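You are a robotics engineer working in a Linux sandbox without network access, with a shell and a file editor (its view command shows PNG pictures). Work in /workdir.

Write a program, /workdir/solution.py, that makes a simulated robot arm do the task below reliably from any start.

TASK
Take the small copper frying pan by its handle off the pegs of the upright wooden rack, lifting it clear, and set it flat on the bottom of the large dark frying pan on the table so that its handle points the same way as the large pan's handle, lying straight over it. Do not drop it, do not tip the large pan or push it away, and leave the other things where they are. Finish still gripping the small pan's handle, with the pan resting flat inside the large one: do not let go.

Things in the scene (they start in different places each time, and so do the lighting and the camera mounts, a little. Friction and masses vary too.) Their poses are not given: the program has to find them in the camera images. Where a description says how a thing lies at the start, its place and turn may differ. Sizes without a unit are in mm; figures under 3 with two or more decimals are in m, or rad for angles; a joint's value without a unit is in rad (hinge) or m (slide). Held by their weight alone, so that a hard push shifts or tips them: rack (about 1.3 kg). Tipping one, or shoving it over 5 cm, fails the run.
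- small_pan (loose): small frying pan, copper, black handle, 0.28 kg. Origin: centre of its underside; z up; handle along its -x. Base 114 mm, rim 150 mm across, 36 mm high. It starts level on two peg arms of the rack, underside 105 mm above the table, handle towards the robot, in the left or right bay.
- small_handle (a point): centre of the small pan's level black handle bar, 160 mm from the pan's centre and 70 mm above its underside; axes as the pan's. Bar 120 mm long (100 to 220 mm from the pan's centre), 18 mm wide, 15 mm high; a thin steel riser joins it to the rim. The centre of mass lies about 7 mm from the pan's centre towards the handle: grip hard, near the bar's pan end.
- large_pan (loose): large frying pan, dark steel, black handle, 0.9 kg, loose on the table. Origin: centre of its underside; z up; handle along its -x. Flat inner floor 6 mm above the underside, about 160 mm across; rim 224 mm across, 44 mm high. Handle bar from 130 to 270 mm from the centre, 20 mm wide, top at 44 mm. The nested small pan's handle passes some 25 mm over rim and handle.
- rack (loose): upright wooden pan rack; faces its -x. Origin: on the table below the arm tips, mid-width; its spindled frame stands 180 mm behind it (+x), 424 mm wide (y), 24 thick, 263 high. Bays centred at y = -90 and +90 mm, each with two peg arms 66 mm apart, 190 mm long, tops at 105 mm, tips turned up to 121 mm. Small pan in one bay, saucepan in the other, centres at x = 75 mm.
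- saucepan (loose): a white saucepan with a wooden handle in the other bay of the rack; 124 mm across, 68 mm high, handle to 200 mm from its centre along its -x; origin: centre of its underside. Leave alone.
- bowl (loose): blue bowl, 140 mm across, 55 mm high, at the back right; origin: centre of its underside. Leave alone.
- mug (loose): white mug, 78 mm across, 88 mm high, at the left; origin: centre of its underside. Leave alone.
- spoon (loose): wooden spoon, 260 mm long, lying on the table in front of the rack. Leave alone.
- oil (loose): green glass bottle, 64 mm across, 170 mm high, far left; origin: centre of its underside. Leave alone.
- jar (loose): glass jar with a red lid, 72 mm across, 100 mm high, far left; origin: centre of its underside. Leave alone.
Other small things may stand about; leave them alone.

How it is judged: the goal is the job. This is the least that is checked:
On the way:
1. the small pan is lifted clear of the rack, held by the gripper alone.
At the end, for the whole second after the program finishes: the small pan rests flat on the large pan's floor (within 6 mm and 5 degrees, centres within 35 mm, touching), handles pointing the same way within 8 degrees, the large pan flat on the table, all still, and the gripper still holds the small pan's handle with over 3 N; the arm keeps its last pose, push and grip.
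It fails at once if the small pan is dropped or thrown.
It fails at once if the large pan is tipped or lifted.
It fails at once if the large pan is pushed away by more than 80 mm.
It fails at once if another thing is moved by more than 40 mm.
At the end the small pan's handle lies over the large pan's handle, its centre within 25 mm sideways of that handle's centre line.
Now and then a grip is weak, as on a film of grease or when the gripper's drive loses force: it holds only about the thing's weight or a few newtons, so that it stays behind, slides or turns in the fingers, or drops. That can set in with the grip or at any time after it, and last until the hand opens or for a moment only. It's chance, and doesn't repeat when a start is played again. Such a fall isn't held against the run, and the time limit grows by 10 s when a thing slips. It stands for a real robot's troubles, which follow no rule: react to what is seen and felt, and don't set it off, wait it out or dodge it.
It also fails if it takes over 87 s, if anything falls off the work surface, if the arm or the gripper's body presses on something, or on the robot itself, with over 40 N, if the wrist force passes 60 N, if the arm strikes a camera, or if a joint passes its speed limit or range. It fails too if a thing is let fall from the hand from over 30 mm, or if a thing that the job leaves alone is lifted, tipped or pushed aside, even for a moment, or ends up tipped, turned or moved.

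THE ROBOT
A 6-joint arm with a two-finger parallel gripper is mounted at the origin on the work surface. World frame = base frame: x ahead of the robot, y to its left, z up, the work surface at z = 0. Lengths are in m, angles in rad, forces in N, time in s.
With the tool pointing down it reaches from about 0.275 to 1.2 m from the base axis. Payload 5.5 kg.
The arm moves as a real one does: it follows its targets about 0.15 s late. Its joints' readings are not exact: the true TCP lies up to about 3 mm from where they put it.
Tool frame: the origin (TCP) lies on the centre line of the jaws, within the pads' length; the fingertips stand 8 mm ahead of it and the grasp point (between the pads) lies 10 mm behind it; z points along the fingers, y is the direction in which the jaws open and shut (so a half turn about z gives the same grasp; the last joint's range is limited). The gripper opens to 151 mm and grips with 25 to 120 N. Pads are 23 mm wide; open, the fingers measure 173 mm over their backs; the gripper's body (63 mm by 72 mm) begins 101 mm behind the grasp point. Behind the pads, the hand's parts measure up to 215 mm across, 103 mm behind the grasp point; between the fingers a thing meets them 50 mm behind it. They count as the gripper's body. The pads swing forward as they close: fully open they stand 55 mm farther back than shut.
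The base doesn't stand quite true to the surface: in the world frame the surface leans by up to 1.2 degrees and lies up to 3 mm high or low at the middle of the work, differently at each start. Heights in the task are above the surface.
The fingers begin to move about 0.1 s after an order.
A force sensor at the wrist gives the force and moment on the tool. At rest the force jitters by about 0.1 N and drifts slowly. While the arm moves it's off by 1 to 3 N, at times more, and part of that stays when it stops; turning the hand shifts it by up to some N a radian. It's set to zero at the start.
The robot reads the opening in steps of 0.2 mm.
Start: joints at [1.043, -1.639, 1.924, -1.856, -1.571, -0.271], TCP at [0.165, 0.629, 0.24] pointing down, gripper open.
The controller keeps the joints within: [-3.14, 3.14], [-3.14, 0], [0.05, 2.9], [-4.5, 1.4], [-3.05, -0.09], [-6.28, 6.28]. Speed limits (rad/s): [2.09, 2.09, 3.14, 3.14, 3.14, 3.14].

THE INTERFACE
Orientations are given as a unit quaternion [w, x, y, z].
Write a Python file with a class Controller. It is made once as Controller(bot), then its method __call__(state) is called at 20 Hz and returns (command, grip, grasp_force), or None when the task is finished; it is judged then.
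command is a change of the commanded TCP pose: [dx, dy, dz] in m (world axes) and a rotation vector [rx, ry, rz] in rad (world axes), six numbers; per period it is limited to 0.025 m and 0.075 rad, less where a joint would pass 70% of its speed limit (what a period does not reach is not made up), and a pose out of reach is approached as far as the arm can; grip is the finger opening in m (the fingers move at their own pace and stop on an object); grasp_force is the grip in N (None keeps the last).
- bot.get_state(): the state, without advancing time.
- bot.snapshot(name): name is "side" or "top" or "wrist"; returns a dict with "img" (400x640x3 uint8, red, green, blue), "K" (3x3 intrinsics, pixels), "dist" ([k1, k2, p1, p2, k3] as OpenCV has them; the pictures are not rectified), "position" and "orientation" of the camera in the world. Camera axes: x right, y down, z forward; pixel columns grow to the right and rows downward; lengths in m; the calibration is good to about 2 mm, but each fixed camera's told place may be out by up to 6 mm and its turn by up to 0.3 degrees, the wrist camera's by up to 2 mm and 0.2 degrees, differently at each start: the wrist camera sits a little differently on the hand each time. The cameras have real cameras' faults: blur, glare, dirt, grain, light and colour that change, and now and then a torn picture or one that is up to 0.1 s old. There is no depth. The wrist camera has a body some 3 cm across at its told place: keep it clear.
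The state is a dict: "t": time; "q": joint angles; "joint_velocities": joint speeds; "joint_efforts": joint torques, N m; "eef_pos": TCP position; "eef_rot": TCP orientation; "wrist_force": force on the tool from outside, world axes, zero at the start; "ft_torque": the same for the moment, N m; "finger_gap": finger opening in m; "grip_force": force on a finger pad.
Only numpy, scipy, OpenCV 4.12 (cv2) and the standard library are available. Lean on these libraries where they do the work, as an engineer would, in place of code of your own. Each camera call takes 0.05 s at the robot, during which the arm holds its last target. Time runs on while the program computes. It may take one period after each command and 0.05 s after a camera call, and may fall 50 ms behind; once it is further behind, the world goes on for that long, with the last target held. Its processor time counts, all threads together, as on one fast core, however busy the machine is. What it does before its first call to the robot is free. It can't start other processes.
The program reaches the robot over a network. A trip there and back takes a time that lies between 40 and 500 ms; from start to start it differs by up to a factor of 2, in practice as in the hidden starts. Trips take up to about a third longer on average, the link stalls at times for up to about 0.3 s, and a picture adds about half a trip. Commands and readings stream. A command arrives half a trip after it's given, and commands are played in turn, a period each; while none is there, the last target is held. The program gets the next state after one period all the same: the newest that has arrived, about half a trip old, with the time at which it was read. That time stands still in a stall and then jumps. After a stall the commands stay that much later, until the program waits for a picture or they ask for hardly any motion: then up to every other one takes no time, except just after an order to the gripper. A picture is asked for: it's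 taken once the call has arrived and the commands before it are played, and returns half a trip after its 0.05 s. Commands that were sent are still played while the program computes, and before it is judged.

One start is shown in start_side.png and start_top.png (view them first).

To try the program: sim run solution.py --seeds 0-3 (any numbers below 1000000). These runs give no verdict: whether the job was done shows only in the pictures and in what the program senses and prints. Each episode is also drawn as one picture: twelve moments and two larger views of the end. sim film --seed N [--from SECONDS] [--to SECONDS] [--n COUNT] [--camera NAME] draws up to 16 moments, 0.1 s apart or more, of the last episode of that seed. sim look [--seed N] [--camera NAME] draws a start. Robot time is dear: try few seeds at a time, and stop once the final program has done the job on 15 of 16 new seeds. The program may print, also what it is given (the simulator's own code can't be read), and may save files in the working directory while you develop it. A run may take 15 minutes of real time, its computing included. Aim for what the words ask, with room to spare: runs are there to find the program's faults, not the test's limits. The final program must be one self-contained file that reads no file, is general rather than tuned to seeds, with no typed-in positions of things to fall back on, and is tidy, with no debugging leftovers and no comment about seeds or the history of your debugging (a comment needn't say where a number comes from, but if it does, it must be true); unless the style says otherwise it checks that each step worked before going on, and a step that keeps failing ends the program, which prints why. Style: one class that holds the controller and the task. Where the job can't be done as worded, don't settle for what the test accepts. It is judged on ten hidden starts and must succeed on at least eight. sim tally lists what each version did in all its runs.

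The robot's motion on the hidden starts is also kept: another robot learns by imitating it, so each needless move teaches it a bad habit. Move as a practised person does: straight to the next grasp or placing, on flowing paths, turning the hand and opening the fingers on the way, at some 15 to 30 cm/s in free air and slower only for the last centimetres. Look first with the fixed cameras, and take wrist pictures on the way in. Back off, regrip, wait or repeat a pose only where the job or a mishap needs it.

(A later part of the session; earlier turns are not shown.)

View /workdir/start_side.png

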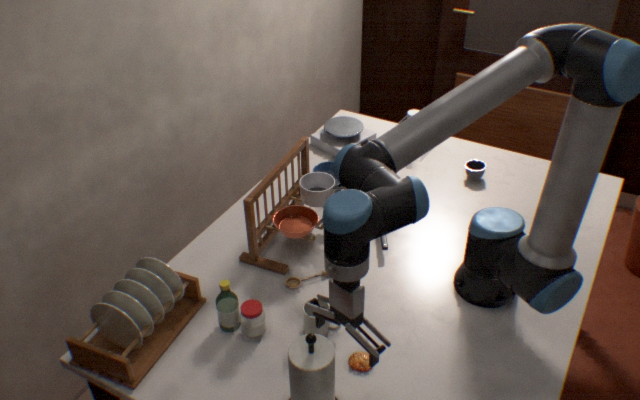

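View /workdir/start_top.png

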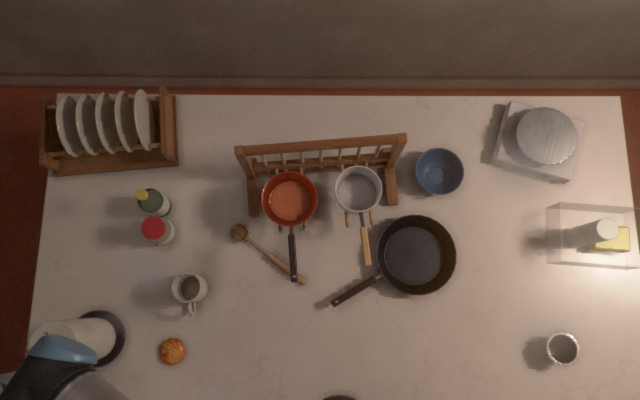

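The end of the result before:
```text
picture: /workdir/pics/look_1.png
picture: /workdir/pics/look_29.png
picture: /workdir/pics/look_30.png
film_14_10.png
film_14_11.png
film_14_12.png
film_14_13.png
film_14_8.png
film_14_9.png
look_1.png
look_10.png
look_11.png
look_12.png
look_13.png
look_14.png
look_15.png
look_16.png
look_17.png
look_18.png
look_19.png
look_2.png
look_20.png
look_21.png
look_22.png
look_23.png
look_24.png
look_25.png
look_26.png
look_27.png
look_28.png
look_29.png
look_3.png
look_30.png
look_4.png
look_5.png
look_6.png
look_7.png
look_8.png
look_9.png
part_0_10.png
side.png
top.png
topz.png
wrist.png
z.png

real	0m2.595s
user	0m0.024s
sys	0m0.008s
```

```bash
cd /workdir; python3 -c "
import cv2,numpy as np
im=[cv2.imread(f'pics/look_{i}.png') for i in range(1,31)]; print(im[0].shape)
im=[i[70:370,150:550] for i in im]
cv2.imwrite('pics/z.png',np.vstack([np.hstack(im[i:i+5]) for i in range(0,30,5)]))"
```

View /workdir/pics/z.png

```text
(400, 640, 3)
```

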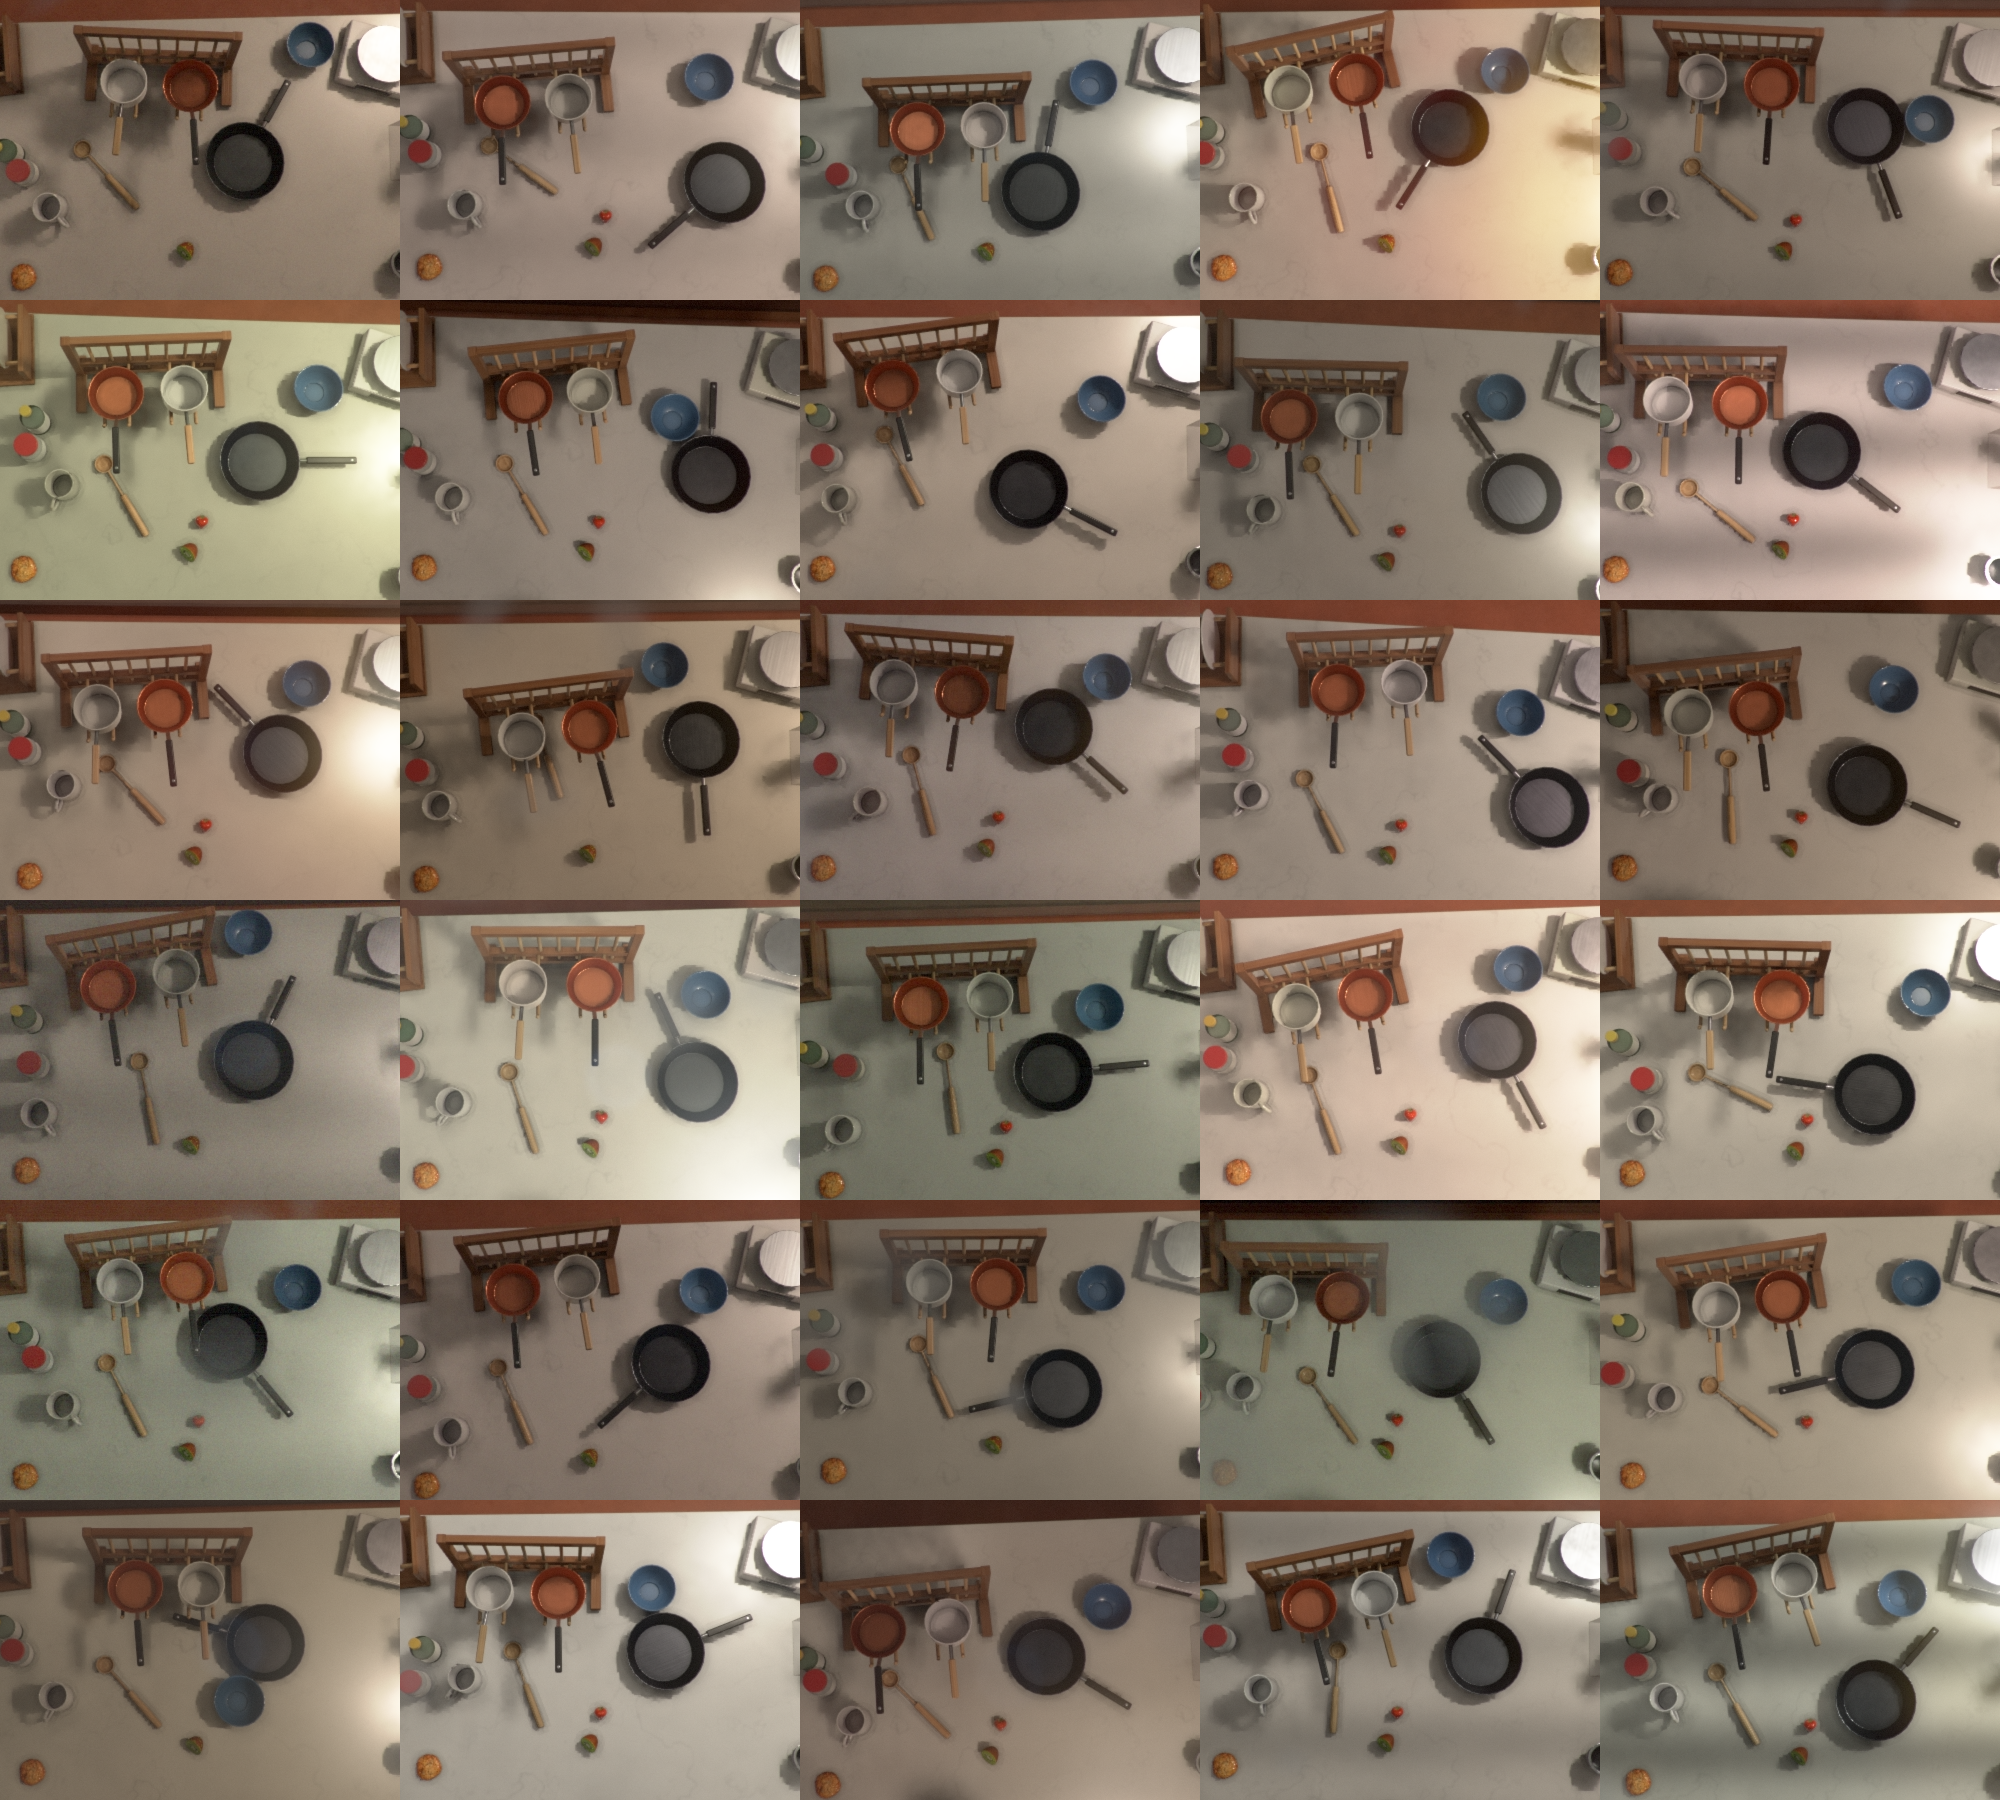

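```bash
cd /workdir; cat > solution.py <<'E'
"""Lift the small copper pan off the rack by its handle and nest it in the large pan."""
from types import SimpleNamespace

import cv2
import numpy as np
from scipy.interpolate import BSpline
from scipy.optimize import least_squares
from scipy.spatial.transform import Rotation

DT = 0.05
UP = np.array([0.0, 0.0, 1.0])
TOOL_DOWN = Rotation.from_euler("x", np.pi)

SMALL = SimpleNamespace(radius=0.075, height=0.036, bar=(0.100, 0.220), bar_width=0.018,
                        bar_z=0.070, bar_top=0.0775, channel="red")
LARGE = SimpleNamespace(radius=0.112, height=0.044, bar=(0.130, 0.270), bar_width=0.020,
                        bar_z=0.038, bar_top=0.044, channel="dark")
PEG_HEIGHT = 0.105
LARGE_FLOOR = 0.006
GRASP = np.array([-0.116, 0.0, 0.060])


class Controller:
    def __init__(self, bot):
        self.bot = bot
        self.state = None
        self.opening = 0.151
        self.force = 120.0
        self.task = self.run()

    def __call__(self, state):
        self.state = state
        command = next(self.task, None)
        return None if command is None else (command, self.opening, self.force)

    def run(self):
        self.pos, self.rot = self.tcp()
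        top = self.look("top")
        small = self.find(top, SMALL, 0.105, (0.55, 0.0), 0.75)
        large = self.find(top, LARGE, 0.0, (0.55, 0.0), 0.75)
        self.note("top", small, large)
        grasp = small.pos + small.rot.apply(GRASP)
        hover = grasp + small.rot.apply([0.015, 0, 0.075])
        away = self.pos + self.rot.apply([-0.16, 0, -0.05])
        for i, c in enumerate(self.glide([away, hover + 0.04 * UP, hover], small.rot * TOOL_DOWN)):
            if i == 20:
                self.opening = 0.06
            yield c
        yield from self.hold(3)
        view = self.look("wrist")
        near = self.find(view, SMALL, 0.105, small.pos[:2], 0.03)
        self.note("wrist", near)
        large.pos[:2] += (near.pos - small.pos)[:2]
        rot = Rotation.from_euler("z", self.yaw(near.rot))
        grasp = near.pos + rot.apply(GRASP)
        yield from self.glide([grasp + 0.035 * UP, grasp], rot * TOOL_DOWN, speed=0.15)
        self.note("close")
        self.opening = 0.0
        yield from self.hold(24)
        self.note("closed")
        self.look("wrist")
        lrot = Rotation.from_euler("z", self.yaw(large.rot))
        goal = large.pos + lrot.apply(GRASP) + LARGE_FLOOR * UP
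        back = rot.apply([-0.03, 0, 0])
        a = grasp + 0.10 * UP
        b = np.r_[goal[:2], a[2]]
        yield from self.glide([grasp + 0.05 * UP, a + back, a + back + 0.15 * (b - a), b, goal + 0.07 * UP], lrot * TOOL_DOWN, turn=(0.25, 0.9))
        yield from self.hold(3)
        self.note("over")
        self.look("wrist")
        yield from self.glide([goal + 0.012 * UP], self.rot, speed=0.1)
        yield from self.hold(8)
        f0 = self.state["wrist_force"][2]
        self.note("touch")
        for _ in range(150):
            if self.state["wrist_force"][2] - f0 > 6:
                break
            yield self.step(self.pos - 0.0002 * UP, self.rot)
        yield from self.hold(20)
        self.note("end")
        self.look("wrist")

    def note(self, *a):
        pass

    def tcp(self):
        return np.array(self.state["eef_pos"]), Rotation.from_quat(self.state["eef_rot"], scalar_first=True)

    @staticmethod
    def yaw(rot):
        x = rot.apply([1.0, 0.0, 0.0])
        return np.arctan2(x[1], x[0])

    def step(self, pos, rot):
        command = np.r_[pos - self.pos, (rot * self.rot.inv()).as_rotvec()]
        self.pos, self.rot = pos, rot
        return command

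    def hold(self, periods):
        for _ in range(periods):
            yield np.zeros(6)

    def glide(self, points, rot, speed=0.28, turn=(0.0, 1.0)):
        points = np.array([self.pos, *points])
        degree = min(3, len(points) - 1)
        knots = np.r_[[0] * degree, np.linspace(0, 1, len(points) - degree + 1), [1] * degree]
        path = BSpline(knots, points, degree)(np.linspace(0, 1, 200))
        arc = np.r_[0, np.cumsum(np.linalg.norm(np.diff(path, axis=0), axis=1))]
        share = np.clip((arc / arc[-1] - turn[0]) / (turn[1] - turn[0]), 0, 1)
        share = share * share * (3 - 2 * share)
        start, twist = self.rot, (rot * self.rot.inv()).as_rotvec()
        cost = np.hypot(np.diff(arc) / speed, np.diff(share) * np.linalg.norm(twist) / 1.3)
        clock = np.r_[0, np.cumsum(cost)]
        ramp = np.hanning(11)[1:-1]
        rate = np.convolve(np.ones(int(np.ceil(clock[-1] / DT))), ramp)
        for t in np.cumsum(rate) / rate.sum() * clock[-1]:
            pos = np.array([np.interp(t, clock, axis) for axis in path.T])
            yield self.step(pos, Rotation.from_rotvec(twist * np.interp(t, clock, share)) * start)

    # ---- vision ----

    def look(self, camera):
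        return self.prepare(self.bot.snapshot(camera))

    @staticmethod
    def prepare(shot):
        level = cv2.log(cv2.GaussianBlur(shot["img"].astype(np.float32), (0, 0), 0.7) + 10)
        return SimpleNamespace(
            K=shot["K"], dist=shot["dist"], pos=np.array(shot["position"]),
            axes=Rotation.from_quat(shot["orientation"], scalar_first=True).as_matrix(),
            dark=cv2.transform(level, np.array([[-0.25, -0.5, -0.25]])),
            red=cv2.transform(level, np.array([[1.0, -0.6, -0.4]])))

    @staticmethod
    def project(view, points):
        local = (points - view.pos) @ view.axes
        return cv2.projectPoints(local.reshape(-1, 3), np.zeros(3), np.zeros(3),
                                 view.K, view.dist)[0].reshape(*points.shape[:-1], 2)

    @staticmethod
    def sample(image, pixels):
        return cv2.remap(image, pixels.astype(np.float32), None, cv2.INTER_LINEAR, borderMode=cv2.BORDER_REPLICATE)

    @staticmethod
    def plan_view(view, channel, centre, z, cells, cell):
        corner = np.array([centre[0] - cells * cell, centre[1] - cells * cell, z])
        to_camera = view.axes.T @ np.column_stack([[cell, 0, 0], [0, cell, 0], corner - view.pos])
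        maps = cv2.initUndistortRectifyMap(view.K, view.dist, np.linalg.inv(to_camera), np.eye(3),
                                           (2 * cells + 1,) * 2, cv2.CV_32FC1)
        return cv2.remap(getattr(view, channel), *maps, cv2.INTER_LINEAR, borderMode=cv2.BORDER_REPLICATE)

    def find_rim(self, view, pan, z, centre, span):
        cell = 0.004 if span > 0.1 else 0.002
        ring, inner = int(pan.radius / cell) + 4, int(span / cell)
        image = self.plan_view(view, pan.channel, centre, z + pan.height, inner + ring, cell)
        gx, gy = cv2.Sobel(image, -1, 1, 0) / 8, cv2.Sobel(image, -1, 0, 1) / 8
        size = np.hypot(gx, gy) + 0.03
        y, x = np.mgrid[-ring:ring + 1, -ring:ring + 1]
        r = np.hypot(x, y) + 1e-9
        kernel = np.exp(-0.5 * (r - pan.radius / cell) ** 2)
        kernel /= -kernel.sum() * r
        score = cv2.filter2D(gx / size, -1, kernel * x) + cv2.filter2D(gy / size, -1, kernel * y)
        _, best, _, at = cv2.minMaxLoc(score[ring:-ring, ring:-ring])
        return np.r_[centre + (np.array(at) - inner) * cell, z], best

    def find_handle(self, view, pan, origin):
        cell, cells = 0.002, 145
        image = self.plan_view(view, "dark", origin, origin[2] + pan.bar_top - 0.003, cells, cell)
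        yaws = np.radians(np.arange(-180, 180, 0.5))
        along = np.linspace(pan.bar[0] + 0.004, pan.bar[1] - 0.004, 24)

        def line(side):
            spot = np.exp(1j * yaws)[:, None] * (-along + 1j * side) / cell
            return self.sample(image, np.dstack([spot.real, spot.imag]) + cells)

        scores = []
        for side in (-1, 1):
            edge = line(side * (pan.bar_width / 2 - 0.0035)) - line(side * (pan.bar_width / 2 + 0.0035))
            edge = cv2.blur(edge, (5, 1))
            edge /= np.abs(edge) + 0.15
            scores.append(np.maximum(edge, -0.6 * edge).mean(axis=1))
        score = np.minimum(*scores)
        self.hs = score
        return yaws[score.argmax()], score.max()

    def find(self, view, pan, z, centre, span):
        origin, rim = self.find_rim(view, pan, z, np.array(centre), span)
        yaw, bar = self.find_handle(view, pan, origin)
        pose = self.fit(view, pan, origin, Rotation.from_euler("z", yaw), (0.02, 0.02, 0.004, 0.012, 0.012, 0.1))
        pose.scores = rim, bar
        return pose

    @staticmethod
    def outline(pan):
        angle = np.linspace(-2.95, 2.95, 60)
        out = np.column_stack([np.cos(angle), np.sin(angle), 0 * angle])
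        points, normals = [pan.radius * out + pan.height * UP], [out]
        for side in (-1, 1):
            points.append([[-x, side * pan.bar_width / 2, pan.bar_top - 0.002]
                           for x in np.linspace(pan.bar[0] + 0.006, pan.bar[1] - 0.006, 16)])
            normals.append([[0, side, 0]] * 16)
        points.append([[-pan.bar[1], y, pan.bar_top - 0.001] for y in np.linspace(-0.005, 0.005, 5)])
        normals.append([[-1, 0, 0]] * 5)
        return np.vstack(points), np.vstack(normals), np.arange(97) < 60

    def fit(self, view, pan, pos, rot, spread):
        points, normals, on_rim = self.outline(pan)
        spread = np.array(spread)

        def pose(x):
            return pos + x[:3] * spread[:3], rot * Rotation.from_rotvec(x[3:] * spread[3:])

        def pixels(x, model=points):
            p, r = pose(x)
            return self.project(view, p + r.apply(model))

        x = np.zeros(6)
        offsets = np.arange(-8, 8.01, 0.5)
        for window in (3.0, 2.0, 1.5):
            at = pixels(x)
            tangent = pixels(x, points + 0.001 * np.cross(normals, UP)) - at
            across = tangent[:, ::-1] * [1, -1] / np.linalg.norm(tangent, axis=1, keepdims=True)
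            across *= np.sign(np.sum(across * (pixels(x, points + 0.001 * normals) - at), axis=1))[:, None]
            probes = at[:, None] + offsets[:, None] * across[:, None]
            profile = np.where(on_rim[:, None], self.sample(getattr(view, pan.channel), probes), self.sample(view.dark, probes))
            slope = -np.gradient(profile, 0.5, axis=1)
            slope = np.maximum(slope, np.where(on_rim, 0, -0.5)[:, None] * slope)
            peak = (slope * np.exp(-0.5 * (offsets / window) ** 2)).argmax(axis=1)
            mass = slope ** 2 * np.exp(-0.5 * ((offsets - offsets[peak, None]) / 1.2) ** 2) + 1e-12
            edge = at + across * (mass @ offsets / mass.sum(axis=1))[:, None]
            strength = slope[np.arange(len(peak)), peak]
            seen = np.all((at > 3) & (at < np.array(view.dark.shape[::-1]) - 4), axis=1)
            weight = seen * strength / (strength + 0.05)

            def misfit(x):
                return np.sum((pixels(x) - edge) * across, axis=1)

            x = least_squares(lambda x: np.r_[weight * misfit(x) / 0.8, x], x, loss="cauchy", max_nfev=6).x
        p, r = pose(x)
        good = (np.abs(misfit(x)) < 1.2) & (weight > 0.4)
        return SimpleNamespace(pos=p, rot=r, rim=good[on_rim].mean(), bar=good[~on_rim].mean(), edge=edge, at=pixels(x))
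E
cat > t.py <<'E'
import pickle,glob,time,cv2,numpy as np
from solution import *
np.set_printoptions(precision=4,suppress=True,linewidth=200)
c=Controller(None)
def s(p): return f"{p.pos*1000} {p.rot.as_euler('xyz',degrees=True).round(1)} {p.rim:.2f} {p.bar:.2f} {np.round(p.scores,2)}"
np.set_printoptions(precision=2)
ims=[]
for f in sorted(glob.glob('data/[ph]_*')):
    d=pickle.load(open(f,'rb'));t=time.process_time();v=c.prepare(d['top'])
    a=c.find(v,SMALL,.105,(.55,0),.75);b=c.find(v,LARGE,0,(.55,0),.75)
    print(s(a),'|',s(b),time.process_time()-t)
    if 'h_' in f:
        w=c.prepare(d['wrist']);n=c.find(w,SMALL,.105,a.pos[:2],.03);print('   W',s(n))
        im=cv2.resize(d['wrist']['img'][0:280,250:410,::-1],None,fx=3,fy=3,interpolation=cv2.INTER_CUBIC)
        for e in n.at: cv2.circle(im,tuple(np.round((e-[250,0]+.5)*3-.5).astype(int)),1,(0,255,0),-1)
        ims.append(im)
cv2.imwrite('pics/z.png',np.hstack(ims))
E
python3 t.py
```

View /workdir/pics/z.png

```text
[686.04   1.79  66.21] [-0.2 -0.4 -0.9] 1.00 0.86 [0.7  0.79] | [ 485.58 -358.49  -40.71] [-0.   0.  51.6] 1.00 0.89 [0.76 0.44] 0.10880368000000007
   W [685.11   3.8   96.88] [ 2.3  2.6 -1.6] 0.85 0.97 [0.63 0.86]
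[731.73  69.97  28.31] [-0.1 -0.1  7. ] 1.00 0.97 [0.73 0.81] | [ 428.76 -178.52  -42.82] [ -0.2   0.1 133.8] 1.00 0.86 [0.83 0.65] 0.07616169900000003
   W [713.85  72.87 102.68] [0. 1. 7.] 0.88 1.00 [0.73 0.9 ]
[666.55  -1.52  39.2 ] [-0.1 -0.1  7.3] 1.00 0.89 [0.72 0.82] | [ 527.53 -340.03  -53.  ] [  0.1  -0.6 -59.8] 1.00 0.95 [0.8  0.74] 0.07903620200000017
   W [649.67  -2.02 102.99] [0.2 1.7 7. ] 0.88 1.00 [0.72 0.84]
[639.02 315.14  78.39] [  0.6 -17.8  -9.7] 0.85 1.00 [0.68 0.84] | [ 477.22 -290.1   -38.38] [ -0.1   0.7 179.7] 0.97 0.86 [0.83 0.81] 0.08171275599999994
   W [622.72 308.35 103.52] [ 0.1  0.  -6.9] 0.98 0.97 [0.8  0.92]
[654.6  104.16  38.11] [ -0.1 -21.7  12.9] 1.00 1.00 [0.76 0.82] | [ 483.63 -157.31  -37.45] [ 0.1  0.  50.6] 1.00 1.00 [0.78 0.72] 0.07363890900000003
[665.76 301.48  43.94] [ -0.1  -0.1 -10.7] 1.00 0.97 [0.71 0.79] | [ 477.81 -143.04  -61.94] [ -0.3   7.3 168.1] 1.00 1.00 [0.81 0.79] 0.07386826700000015
[637.82 321.7   85.53] [-0.3 -0.1 -1.3] 0.97 0.92 [0.67 0.59] | [ 458.58 -220.08  -43.87] [  0.4   3.4 -50.6] 1.00 0.95 [0.78 0.73] 0.08397888899999995
[641.47 219.51  40.4 ] [  0.  -13.3   9.7] 0.97 1.00 [0.73 0.82] | [ 392.86 -190.64  -34.1 ] [ -0.    0.5 160.2] 0.93 1.00 [0.8  0.73] 0.08685676200000003
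[671.54  39.51  40.31] [ 0.  -0.1  7.3] 1.00 0.86 [0.72 0.82] | [ 399.   -228.36  -64.49] [-0.1  3.8 87.7] 1.00 1.00 [0.78 0.64] 0.08166760600000011
[671.86 124.11  26.22] [-0.2  0.  -5.7] 1.00 0.97 [0.73 0.8 ] | [ 582.06 -363.1   -39.85] [ 1.7 -0.1 -8.9] 1.00 0.86 [0.77 0.74] 0.08431552799999986
[707.82 318.67  46.47] [-0.2 -0.2  3.9] 1.00 0.92 [0.75 0.76] | [ 553.4  -352.17  -52.01] [  3.6   0.1 -20.2] 1.00 0.92 [0.78 0.8 ] 0.080520865
[610.72 116.15  42.03] [-0.  -0.  -9.4] 1.00 0.95 [0.77 0.84] | [ 635.6  -165.02  -21.16] [ 7.7  0.  44.6] 1.00 1.00 [0.81 0.81] 0.08571290599999992
```

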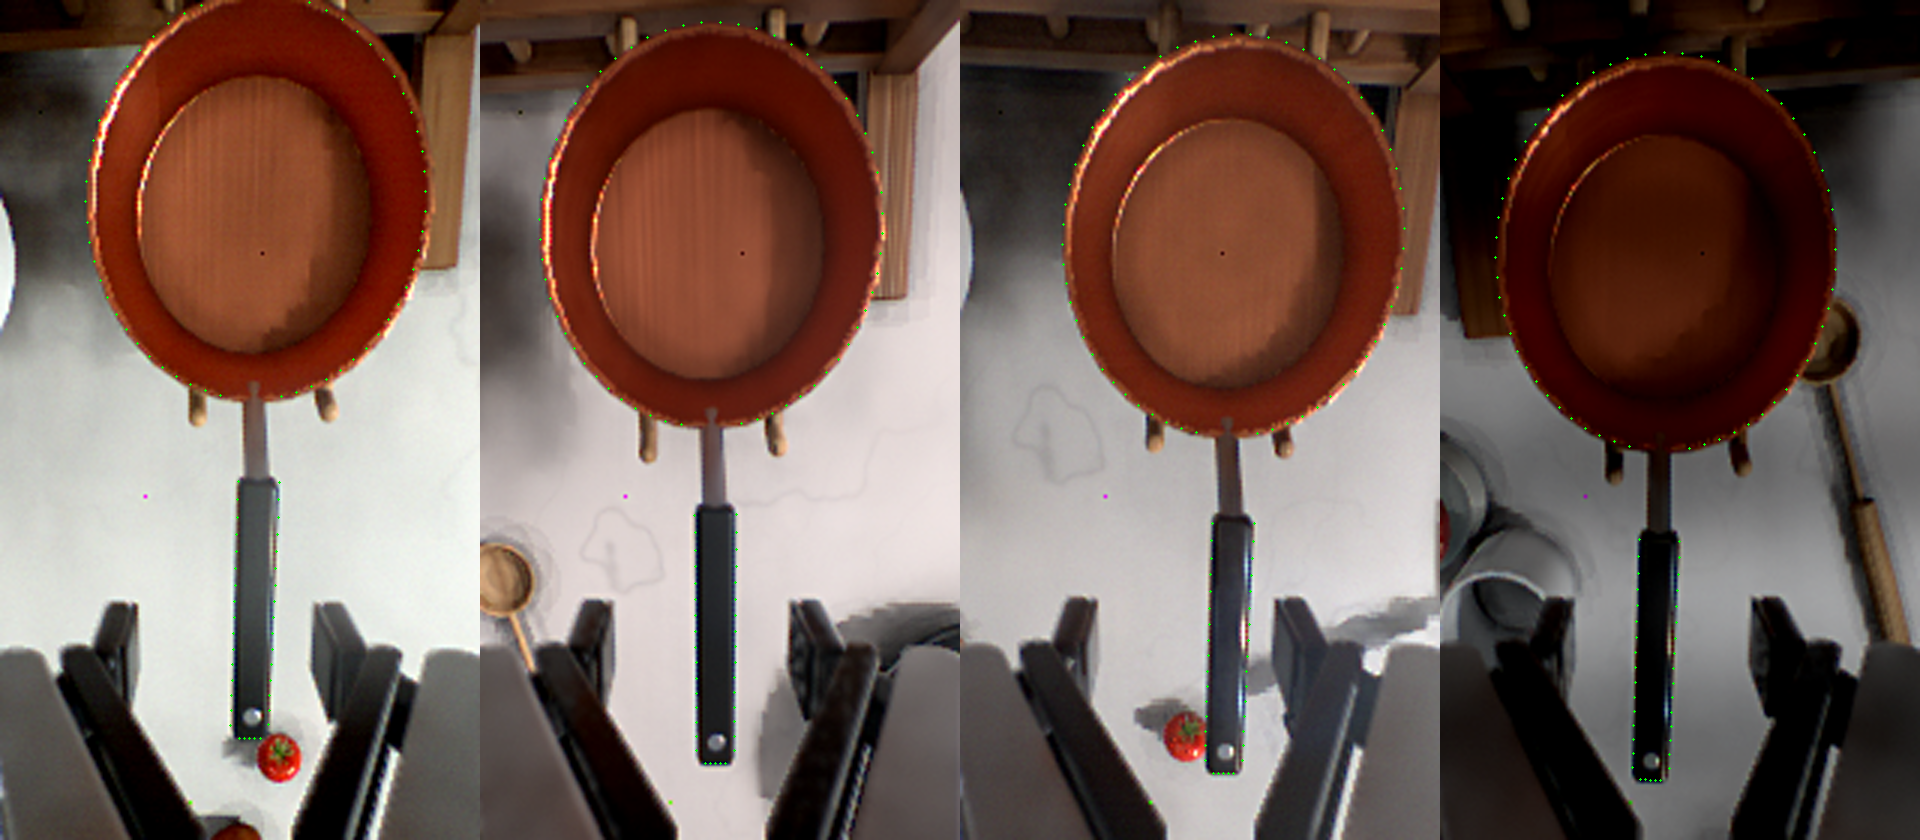

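```bash
cd /workdir; python3 - <<'E'
s=open('solution.py').read()
s=s.replace("rot * Rotation.from_rotvec(x[3:] * spread[3:])","rot * Rotation.from_rotvec(x[3:6] * spread[3:])")
s=s.replace("x = np.zeros(6)\n        offsets","x = np.zeros(8)\n        offsets")
s=s.replace("""* across, axis=1)

            x = least_squares(lambda x: np.r_[weight * misfit(x) / 0.8, x], x, loss="cauchy", max_nfev=6).x""","""* across, axis=1) + 0.2 * np.where(on_rim, x[6], x[7])

            weight /= np.hypot(1, misfit(x) / (0.5 * window))
            x = least_squares(lambda x: np.r_[weight * misfit(x) / 1.0, x], x, method="lm", xtol=1e-3, ftol=1e-3).x""")
s=s.replace("edge=edge,","edge=edge,x=x,").replace("(weight > 0.4)","(weight > 0.25)")
open('solution.py','w').write(s)
E
sed -i 's/{np.round(p.scores,2)}/{np.round(p.x[6:]*.2,2)}/' t.py; python3 t.py
```

```text
[676.46   3.84 103.5 ] [ 0.   0.  -0.9] 0.95 1.00 [-0.26 -0.14] | [ 481.65 -346.3    -4.68] [ 0.4 -0.3 51.8] 0.82 1.00 [-0.39 -0.01] 0.080460364
   W [686.3    2.11 101.73] [ 0.   0.4 -1.1] 0.68 1.00 [-0.15 -0.15]
[711.56  70.19 100.63] [0.  0.4 7. ] 0.98 1.00 [-0.52 -0.2 ] | [ 426.26 -171.49   -6.22] [ -0.2  -0.5 133.7] 0.95 1.00 [-0.52 -0.02] 0.072767955
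   W [713.85  72.82 103.72] [-0.   0.5  7. ] 0.87 1.00 [-0.13 -0.21]
[652.73   3.5  101.97] [0.2 0.2 7.6] 0.90 1.00 [-0.35 -0.18] | [ 521.5  -325.02   -4.84] [  0.    0.4 -59.5] 0.85 1.00 [-0.51 -0.1 ] 0.07508302099999997
   W [649.66  -1.82 104.2 ] [0.2 0.7 7.1] 0.90 0.92 [-0.15 -0.1 ]
[621.88 311.76 105.03] [ 0.1 -0.3 -6. ] 0.82 1.00 [-0.15 -0.08] | [ 473.11 -281.16   -5.31] [ -0.5  -0.2 179.4] 0.93 1.00 [-0.46 -0.09] 0.06657968400000014
   W [622.6  308.38 104.09] [ 0.1  0.1 -7. ] 0.95 0.97 [-0.07 -0.31]
[626.69 100.09 102.3 ] [ 0.1  0.  12.7] 0.98 1.00 [-0.45 -0.16] | [ 480.   -151.54   -6.12] [ 0.3 -0.3 50.8] 0.87 1.00 [-0.44 -0.04] 0.06753618599999989
[650.57 291.2  101.62] [ -0.3   0.2 -10.5] 0.97 1.00 [-0.44 -0.12] | [ 467.25 -134.29   -6.84] [ -0.3  -0.3 167.2] 0.88 1.00 [-0.61 -0.17] 0.06927425899999995
[634.21 318.87 102.81] [-0.1  0.3 -0.9] 0.90 0.92 [-0.14 -0.01] | [ 455.57 -213.84   -6.1 ] [  0.1   0.4 -50.4] 0.83 1.00 [-0.56 -0.07] 0.07056709999999988
[621.1  210.92 101.73] [-0.1  0.1 10.6] 0.98 1.00 [-0.41 -0.15] | [ 390.94 -185.22   -6.24] [ -0.2  -0.5 160. ] 0.92 1.00 [-0.43 -0.06] 0.06766854799999988
[656.51  40.67 101.98] [0.2 0.2 7.4] 0.93 1.00 [-0.4  -0.15] | [ 397.11 -213.47   -7.26] [ 0.2 -0.7 87.6] 0.82 1.00 [-0.52 -0.08] 0.0661680280000001
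[654.47 121.19 101.08] [-0.1  0.2 -5.3] 0.95 1.00 [-0.49 -0.17] | [ 575.6  -352.83   -4.96] [ 0.4  0.3 -8.6] 0.85 1.00 [-0.46 -0.01] 0.06657879199999983
[689.84 307.18 102.06] [-0.3  0.1  4.2] 0.98 0.97 [-0.42 -0.11] | [ 543.97 -339.14   -6.25] [  0.3   0.5 -19.4] 0.70 1.00 [-0.48 -0.08] 0.06743152800000018
[599.76 113.41 100.22] [-0.1  0.3 -9.2] 1.00 1.00 [-0.47 -0.16] | [ 635.28 -164.59   -6.2 ] [ 0.6  0.1 45.2] 0.83 1.00 [-0.59 -0.11] 0.06582098399999992
```

```bash
cd /workdir; sed -i 's/+ 0.2 \* np.where(on_rim/+ 1.0 * np.where(on_rim/' solution.py; sed -i 's/x\[6:\]\*.2/x[6:]/' t.py; python3 t.py
cat > devtail.py <<'E'


import pickle, time
_Base = Controller
class Controller(_Base):
    def __init__(s, bot):
        s.log = {'st': [], 'shots': [], 'notes': []}; s.fn = 'data/r_%d.pkl' % time.time_ns()
        print(s.fn)
        class B:
            get_state = bot.get_state
            def snapshot(_, n):
                r = bot.snapshot(n); s.log['shots'].append((n, r, bot.get_state())); return r
        super().__init__(B())
    def note(s, tag, *a):
        f = lambda p: (f"{(p.pos*1000).round(1)} {p.rot.as_euler('xyz',degrees=True).round(1)} " + ' '.join(f"{k}={getattr(p,k):.2f}" for k in ('rim','bar') if hasattr(p,k))) if hasattr(p,'pos') else str(np.round(p,3) if isinstance(p,(float,np.ndarray)) else p)
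        st = s.state
        print(f"{st['t']:.2f} {tag}", *[f(p) for p in a], '|' if a else f"F={st['wrist_force'].round(1)} M={st['ft_torque'].round(3)} gap={st['finger_gap']:.4f} g={st['grip_force']:.0f} z={st['eef_pos'][2]:.4f}")
        s.log['notes'].append((st['t'], tag))
    def save(s): pickle.dump(s.log, open(s.fn, 'wb'))
    def __call__(s, st):
        r = super().__call__(st)
        s.log['st'].append(dict(st, cmd=s.pos.copy(), cmdq=s.rot.as_quat(), op=s.opening))
        if r is None: s.save()
        return r
E
cat solution.py devtail.py > dev.py; sim run dev.py --seeds 10-13
```

```text
[675.74   3.7  105.37] [-0.1 -0.1 -1. ] 0.98 1.00 [-0.62 -0.32] | [ 481.37 -346.5    -1.33] [-0.2 -0.4 51.7] 1.00 1.00 [-0.98 -0.08] 0.07911718400000012
   W [686.02   2.41 103.56] [ 0. -0. -1.] 0.73 1.00 [-0.7  -0.35]
[710.93  70.86 104.67] [0.  0.  7.2] 1.00 1.00 [-1.15 -0.45] | [ 425.87 -170.87   -1.47] [ -0.1  -0.4 133.7] 1.00 1.00 [-1.05 -0.1 ] 0.07168647100000003
   W [713.65  73.   105.52] [-0.   0.2  7. ] 0.93 1.00 [-0.6  -0.48]
[652.15   2.87 104.55] [0.1 0.1 7.4] 0.93 1.00 [-0.86 -0.39] | [ 520.64 -324.99    0.18] [  0.1  -0.3 -59.7] 1.00 1.00 [-1.2  -0.25] 0.07143563399999997
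   W [649.56  -1.74 106.43] [0.1 0.3 7.1] 0.97 0.95 [-0.66 -0.29]
[621.03 310.58 105.89] [ 0.1 -0.3 -6.3] 0.72 1.00 [-0.64 -0.2 ] | [ 472.2  -280.58   -0.73] [  0.1  -0.  179.5] 0.98 1.00 [-0.99 -0.21] 0.07133012500000002
   W [622.45 308.4  105.81] [ 0.1 -0.  -7.1] 0.97 0.95 [-0.4  -0.84]
[626.3   99.68 105.88] [ 0.  -0.2 12.6] 1.00 1.00 [-1.01 -0.35] | [ 479.85 -151.39   -1.78] [-0.1 -0.4 50.7] 0.97 1.00 [-0.96 -0.12] 0.07318830799999998
[650.03 290.6  104.81] [ -0.   -0.  -10.6] 1.00 1.00 [-0.99 -0.27] | [ 466.41 -133.85   -1.07] [ -0.1   0.  167.3] 0.98 1.00 [-1.33 -0.4 ] 0.06947519199999985
[634.31 318.24 103.92] [-0.   0.2 -1.1] 0.95 0.95 [-0.43 -0.01] | [ 455.45 -213.77   -0.04] [  0.2   0.2 -50.5] 1.00 1.00 [-1.27 -0.17] 0.07024653799999991
[619.83 211.06 104.17] [ 0.1  0.  10.7] 0.93 1.00 [-0.96 -0.34] | [ 390.31 -184.85   -1.83] [  0.1  -0.3 160.1] 1.00 1.00 [-0.92 -0.16] 0.06772937800000012
[655.48  40.05 104.5 ] [0.1 0.1 7.3] 0.93 1.00 [-1.05 -0.34] | [ 395.96 -213.65   -2.18] [-0.1 -0.3 87.9] 1.00 0.95 [-1.28 -0.24] 0.07583575499999995
[653.28 120.92 104.25] [ 0.   0.2 -5.4] 0.98 1.00 [-1.13 -0.39] | [ 575.48 -353.04   -0.76] [ 0.2 -0.1 -8.8] 1.00 1.00 [-1.13 -0.05] 0.07254567999999995
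[689.53 306.06 105.26] [-0.1 -0.3  3.9] 1.00 0.97 [-0.98 -0.23] | [ 543.83 -340.52   -0.87] [  0.4   0.1 -20. ] 1.00 1.00 [-1.47 -0.16] 0.07275997599999995
[599.51 113.34 103.92] [-0.   0.2 -9.2] 0.98 1.00 [-0.97 -0.31] | [ 635.39 -164.48   -0.79] [ 0.3 -0.1 44.9] 1.00 1.00 [-1.32 -0.26] 0.07046756300000001
seed 10: ran (16.74 s, 0.06 s of it while the program computed)
  peaks (forces smoothed over 0.04 s; joint_speed as a share of its limit): {'wrist_N': 14.66, 'joint_speed': 0.25}
  printed:
    data/r_1799218550684418736.pkl
    0.00 top [731.7 218.5 103.3] [-0.   0.3  2.1] rim=1.00 bar=1.00 [ 495.8 -225.8   -0.6] [  0.    0.2 -86.2] rim=1.00 bar=1.00 |
    3.48 wrist [734.7 223.1 107.1] [0.1 0.3 3. ] rim=0.85 bar=1.00 |
    4.80 close F=[0.6 0.4 0.4] M=[-0.011  0.013  0.016] gap=0.0600 g=0 z=0.2015
    6.02 closed F=[0.9 0.8 3.7] M=[ 0.1   -0.342 -0.   ] gap=0.0115 g=125 z=0.1676
    9.29 over F=[ 1.6 -1.4 -4.8] M=[ 0.095  0.105 -0.038] gap=0.0115 g=125 z=0.1701
    11.15 touch F=[ 1.6 -0.2 -2.6] M=[ 0.288  0.053 -0.044] gap=0.0115 g=125 z=0.0780
    14.90 end F=[ 0.   2.8 14.3] M=[ 0.372  1.031 -0.176] gap=0.0115 g=128 z=0.0674
seed 11: ran (17.47 s, 0.07 s of it while the program computed)
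  peaks (forces smoothed over 0.04 s; joint_speed as a share of its limit): {'wrist_N': 12.55, 'joint_speed': 0.36}
  printed:
    data/r_1799218550564429308.pkl
    0.00 top [675.7   3.7 105.4] [-0.1 -0.1 -1. ] rim=0.98 bar=1.00 [ 481.4 -346.5   -1.3] [-0.2 -0.4 51.7] rim=1.00 bar=1.00 |
    3.72 wrist [685.5   2.4 102.6] [ 0.1 -0.1 -1. ] rim=0.87 bar=0.97 |
    5.27 close F=[-0.2  0.1  0.7] M=[-0.001 -0.02   0.004] gap=0.0600 g=0 z=0.1841
    6.46 closed F=[-0.5  0.9  4.7] M=[ 0.163 -0.272  0.012] gap=0.0115 g=125 z=0.1630
    9.73 over F=[-0.6 -0.5 -4.8] M=[-0.521  0.223 -0.01 ] gap=0.0113 g=125 z=0.1558
    11.51 touch F=[-0.1 -0.1 -3. ] M=[-0.303  0.163 -0.014] gap=0.0113 g=125 z=0.0768
    15.72 end F=[-3.5  0.3 12.7] M=[0.474 0.858 0.163] gap=0.0113 g=128 z=0.0647
seed 12: ran (16.62 s, 0.05 s of it while the program computed)
  peaks (forces smoothed over 0.04 s; joint_speed as a share of its limit): {'wrist_N': 11.07, 'joint_speed': 0.3}
  printed:
    data/r_1799218550505080009.pkl
    0.00 top [621.  310.6 105.9] [ 0.1 -0.3 -6.3] rim=0.72 bar=1.00 [ 472.2 -280.6   -0.7] [ 1.000e-01 -0.000e+00  1.795e+02] rim=0.98 bar=1.00 |
    3.01 wrist [622.6 308.5 104.5] [ 0.1 -0.1 -6.9] rim=0.95 bar=1.00 |
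    4.34 close F=[-0.4  2.2 -1.7] M=[-0.041  0.011  0.013] gap=0.0600 g=0 z=0.1846
    5.53 closed F=[-0.2  0.7  5.2] M=[-0.163 -0.123 -0.039] gap=0.0107 g=127 z=0.1650
    10.36 over F=[ 0.9 -1.2 -4.7] M=[-0.264 -0.455  0.047] gap=0.0107 g=127 z=0.1524
    12.06 touch F=[ 0.8 -0.4 -2.9] M=[-0.046 -0.35   0.026] gap=0.0107 g=127 z=0.0773
    14.91 end F=[ 1.7  2.1 11.1] M=[ 0.854 -0.049 -0.113] gap=0.0107 g=128 z=0.0707
seed 13: ran (16.21 s, 0.07 s of it while the program computed)
  peaks (forces smoothed over 0.04 s; joint_speed as a share of its limit): {'wrist_N': 13.52, 'joint_speed': 0.3}
  printed:
    data/r_1799218550633333050.pkl
    0.00 top [722.2 211.8 104.6] [-0.1  0.1  8.9] rim=1.00 bar=1.00 [ 559.3 -163.2   -1.5] [-0.2 -0.1 31.6] rim=1.00 bar=1.00 |
    3.45 wrist [722.6 209.  106. ] [0.2 0.3 9.3] rim=0.90 bar=1.00 |
    4.77 close F=[ 0.5  1.2 -0.5] M=[-0.014  0.018 -0.03 ] gap=0.0600 g=0 z=0.1889
    5.96 closed F=[1.3 1.3 4.5] M=[ 0.186 -0.325  0.001] gap=0.0113 g=125 z=0.1666
    9.03 over F=[ 1.   0.9 -4.4] M=[-0.461  0.352 -0.003] gap=0.0113 g=125 z=0.1652
    10.82 touch F=[ 0.8  1.1 -3.2] M=[-0.219  0.26  -0.01 ] gap=0.0113 g=125 z=0.0767
    14.43 end F=[-2.3  0.9 13.4] M=[0.406 0.809 0.093] gap=0.0113 g=128 z=0.0670
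seed 10 drawn, picture: /workdir/pics/film_18_10.png
seed 11 drawn, picture: /workdir/pics/film_18_11.png
seed 12 drawn, picture: /workdir/pics/film_18_12.png
seed 13 drawn, picture: /workdir/pics/film_18_13.png
4 run
```

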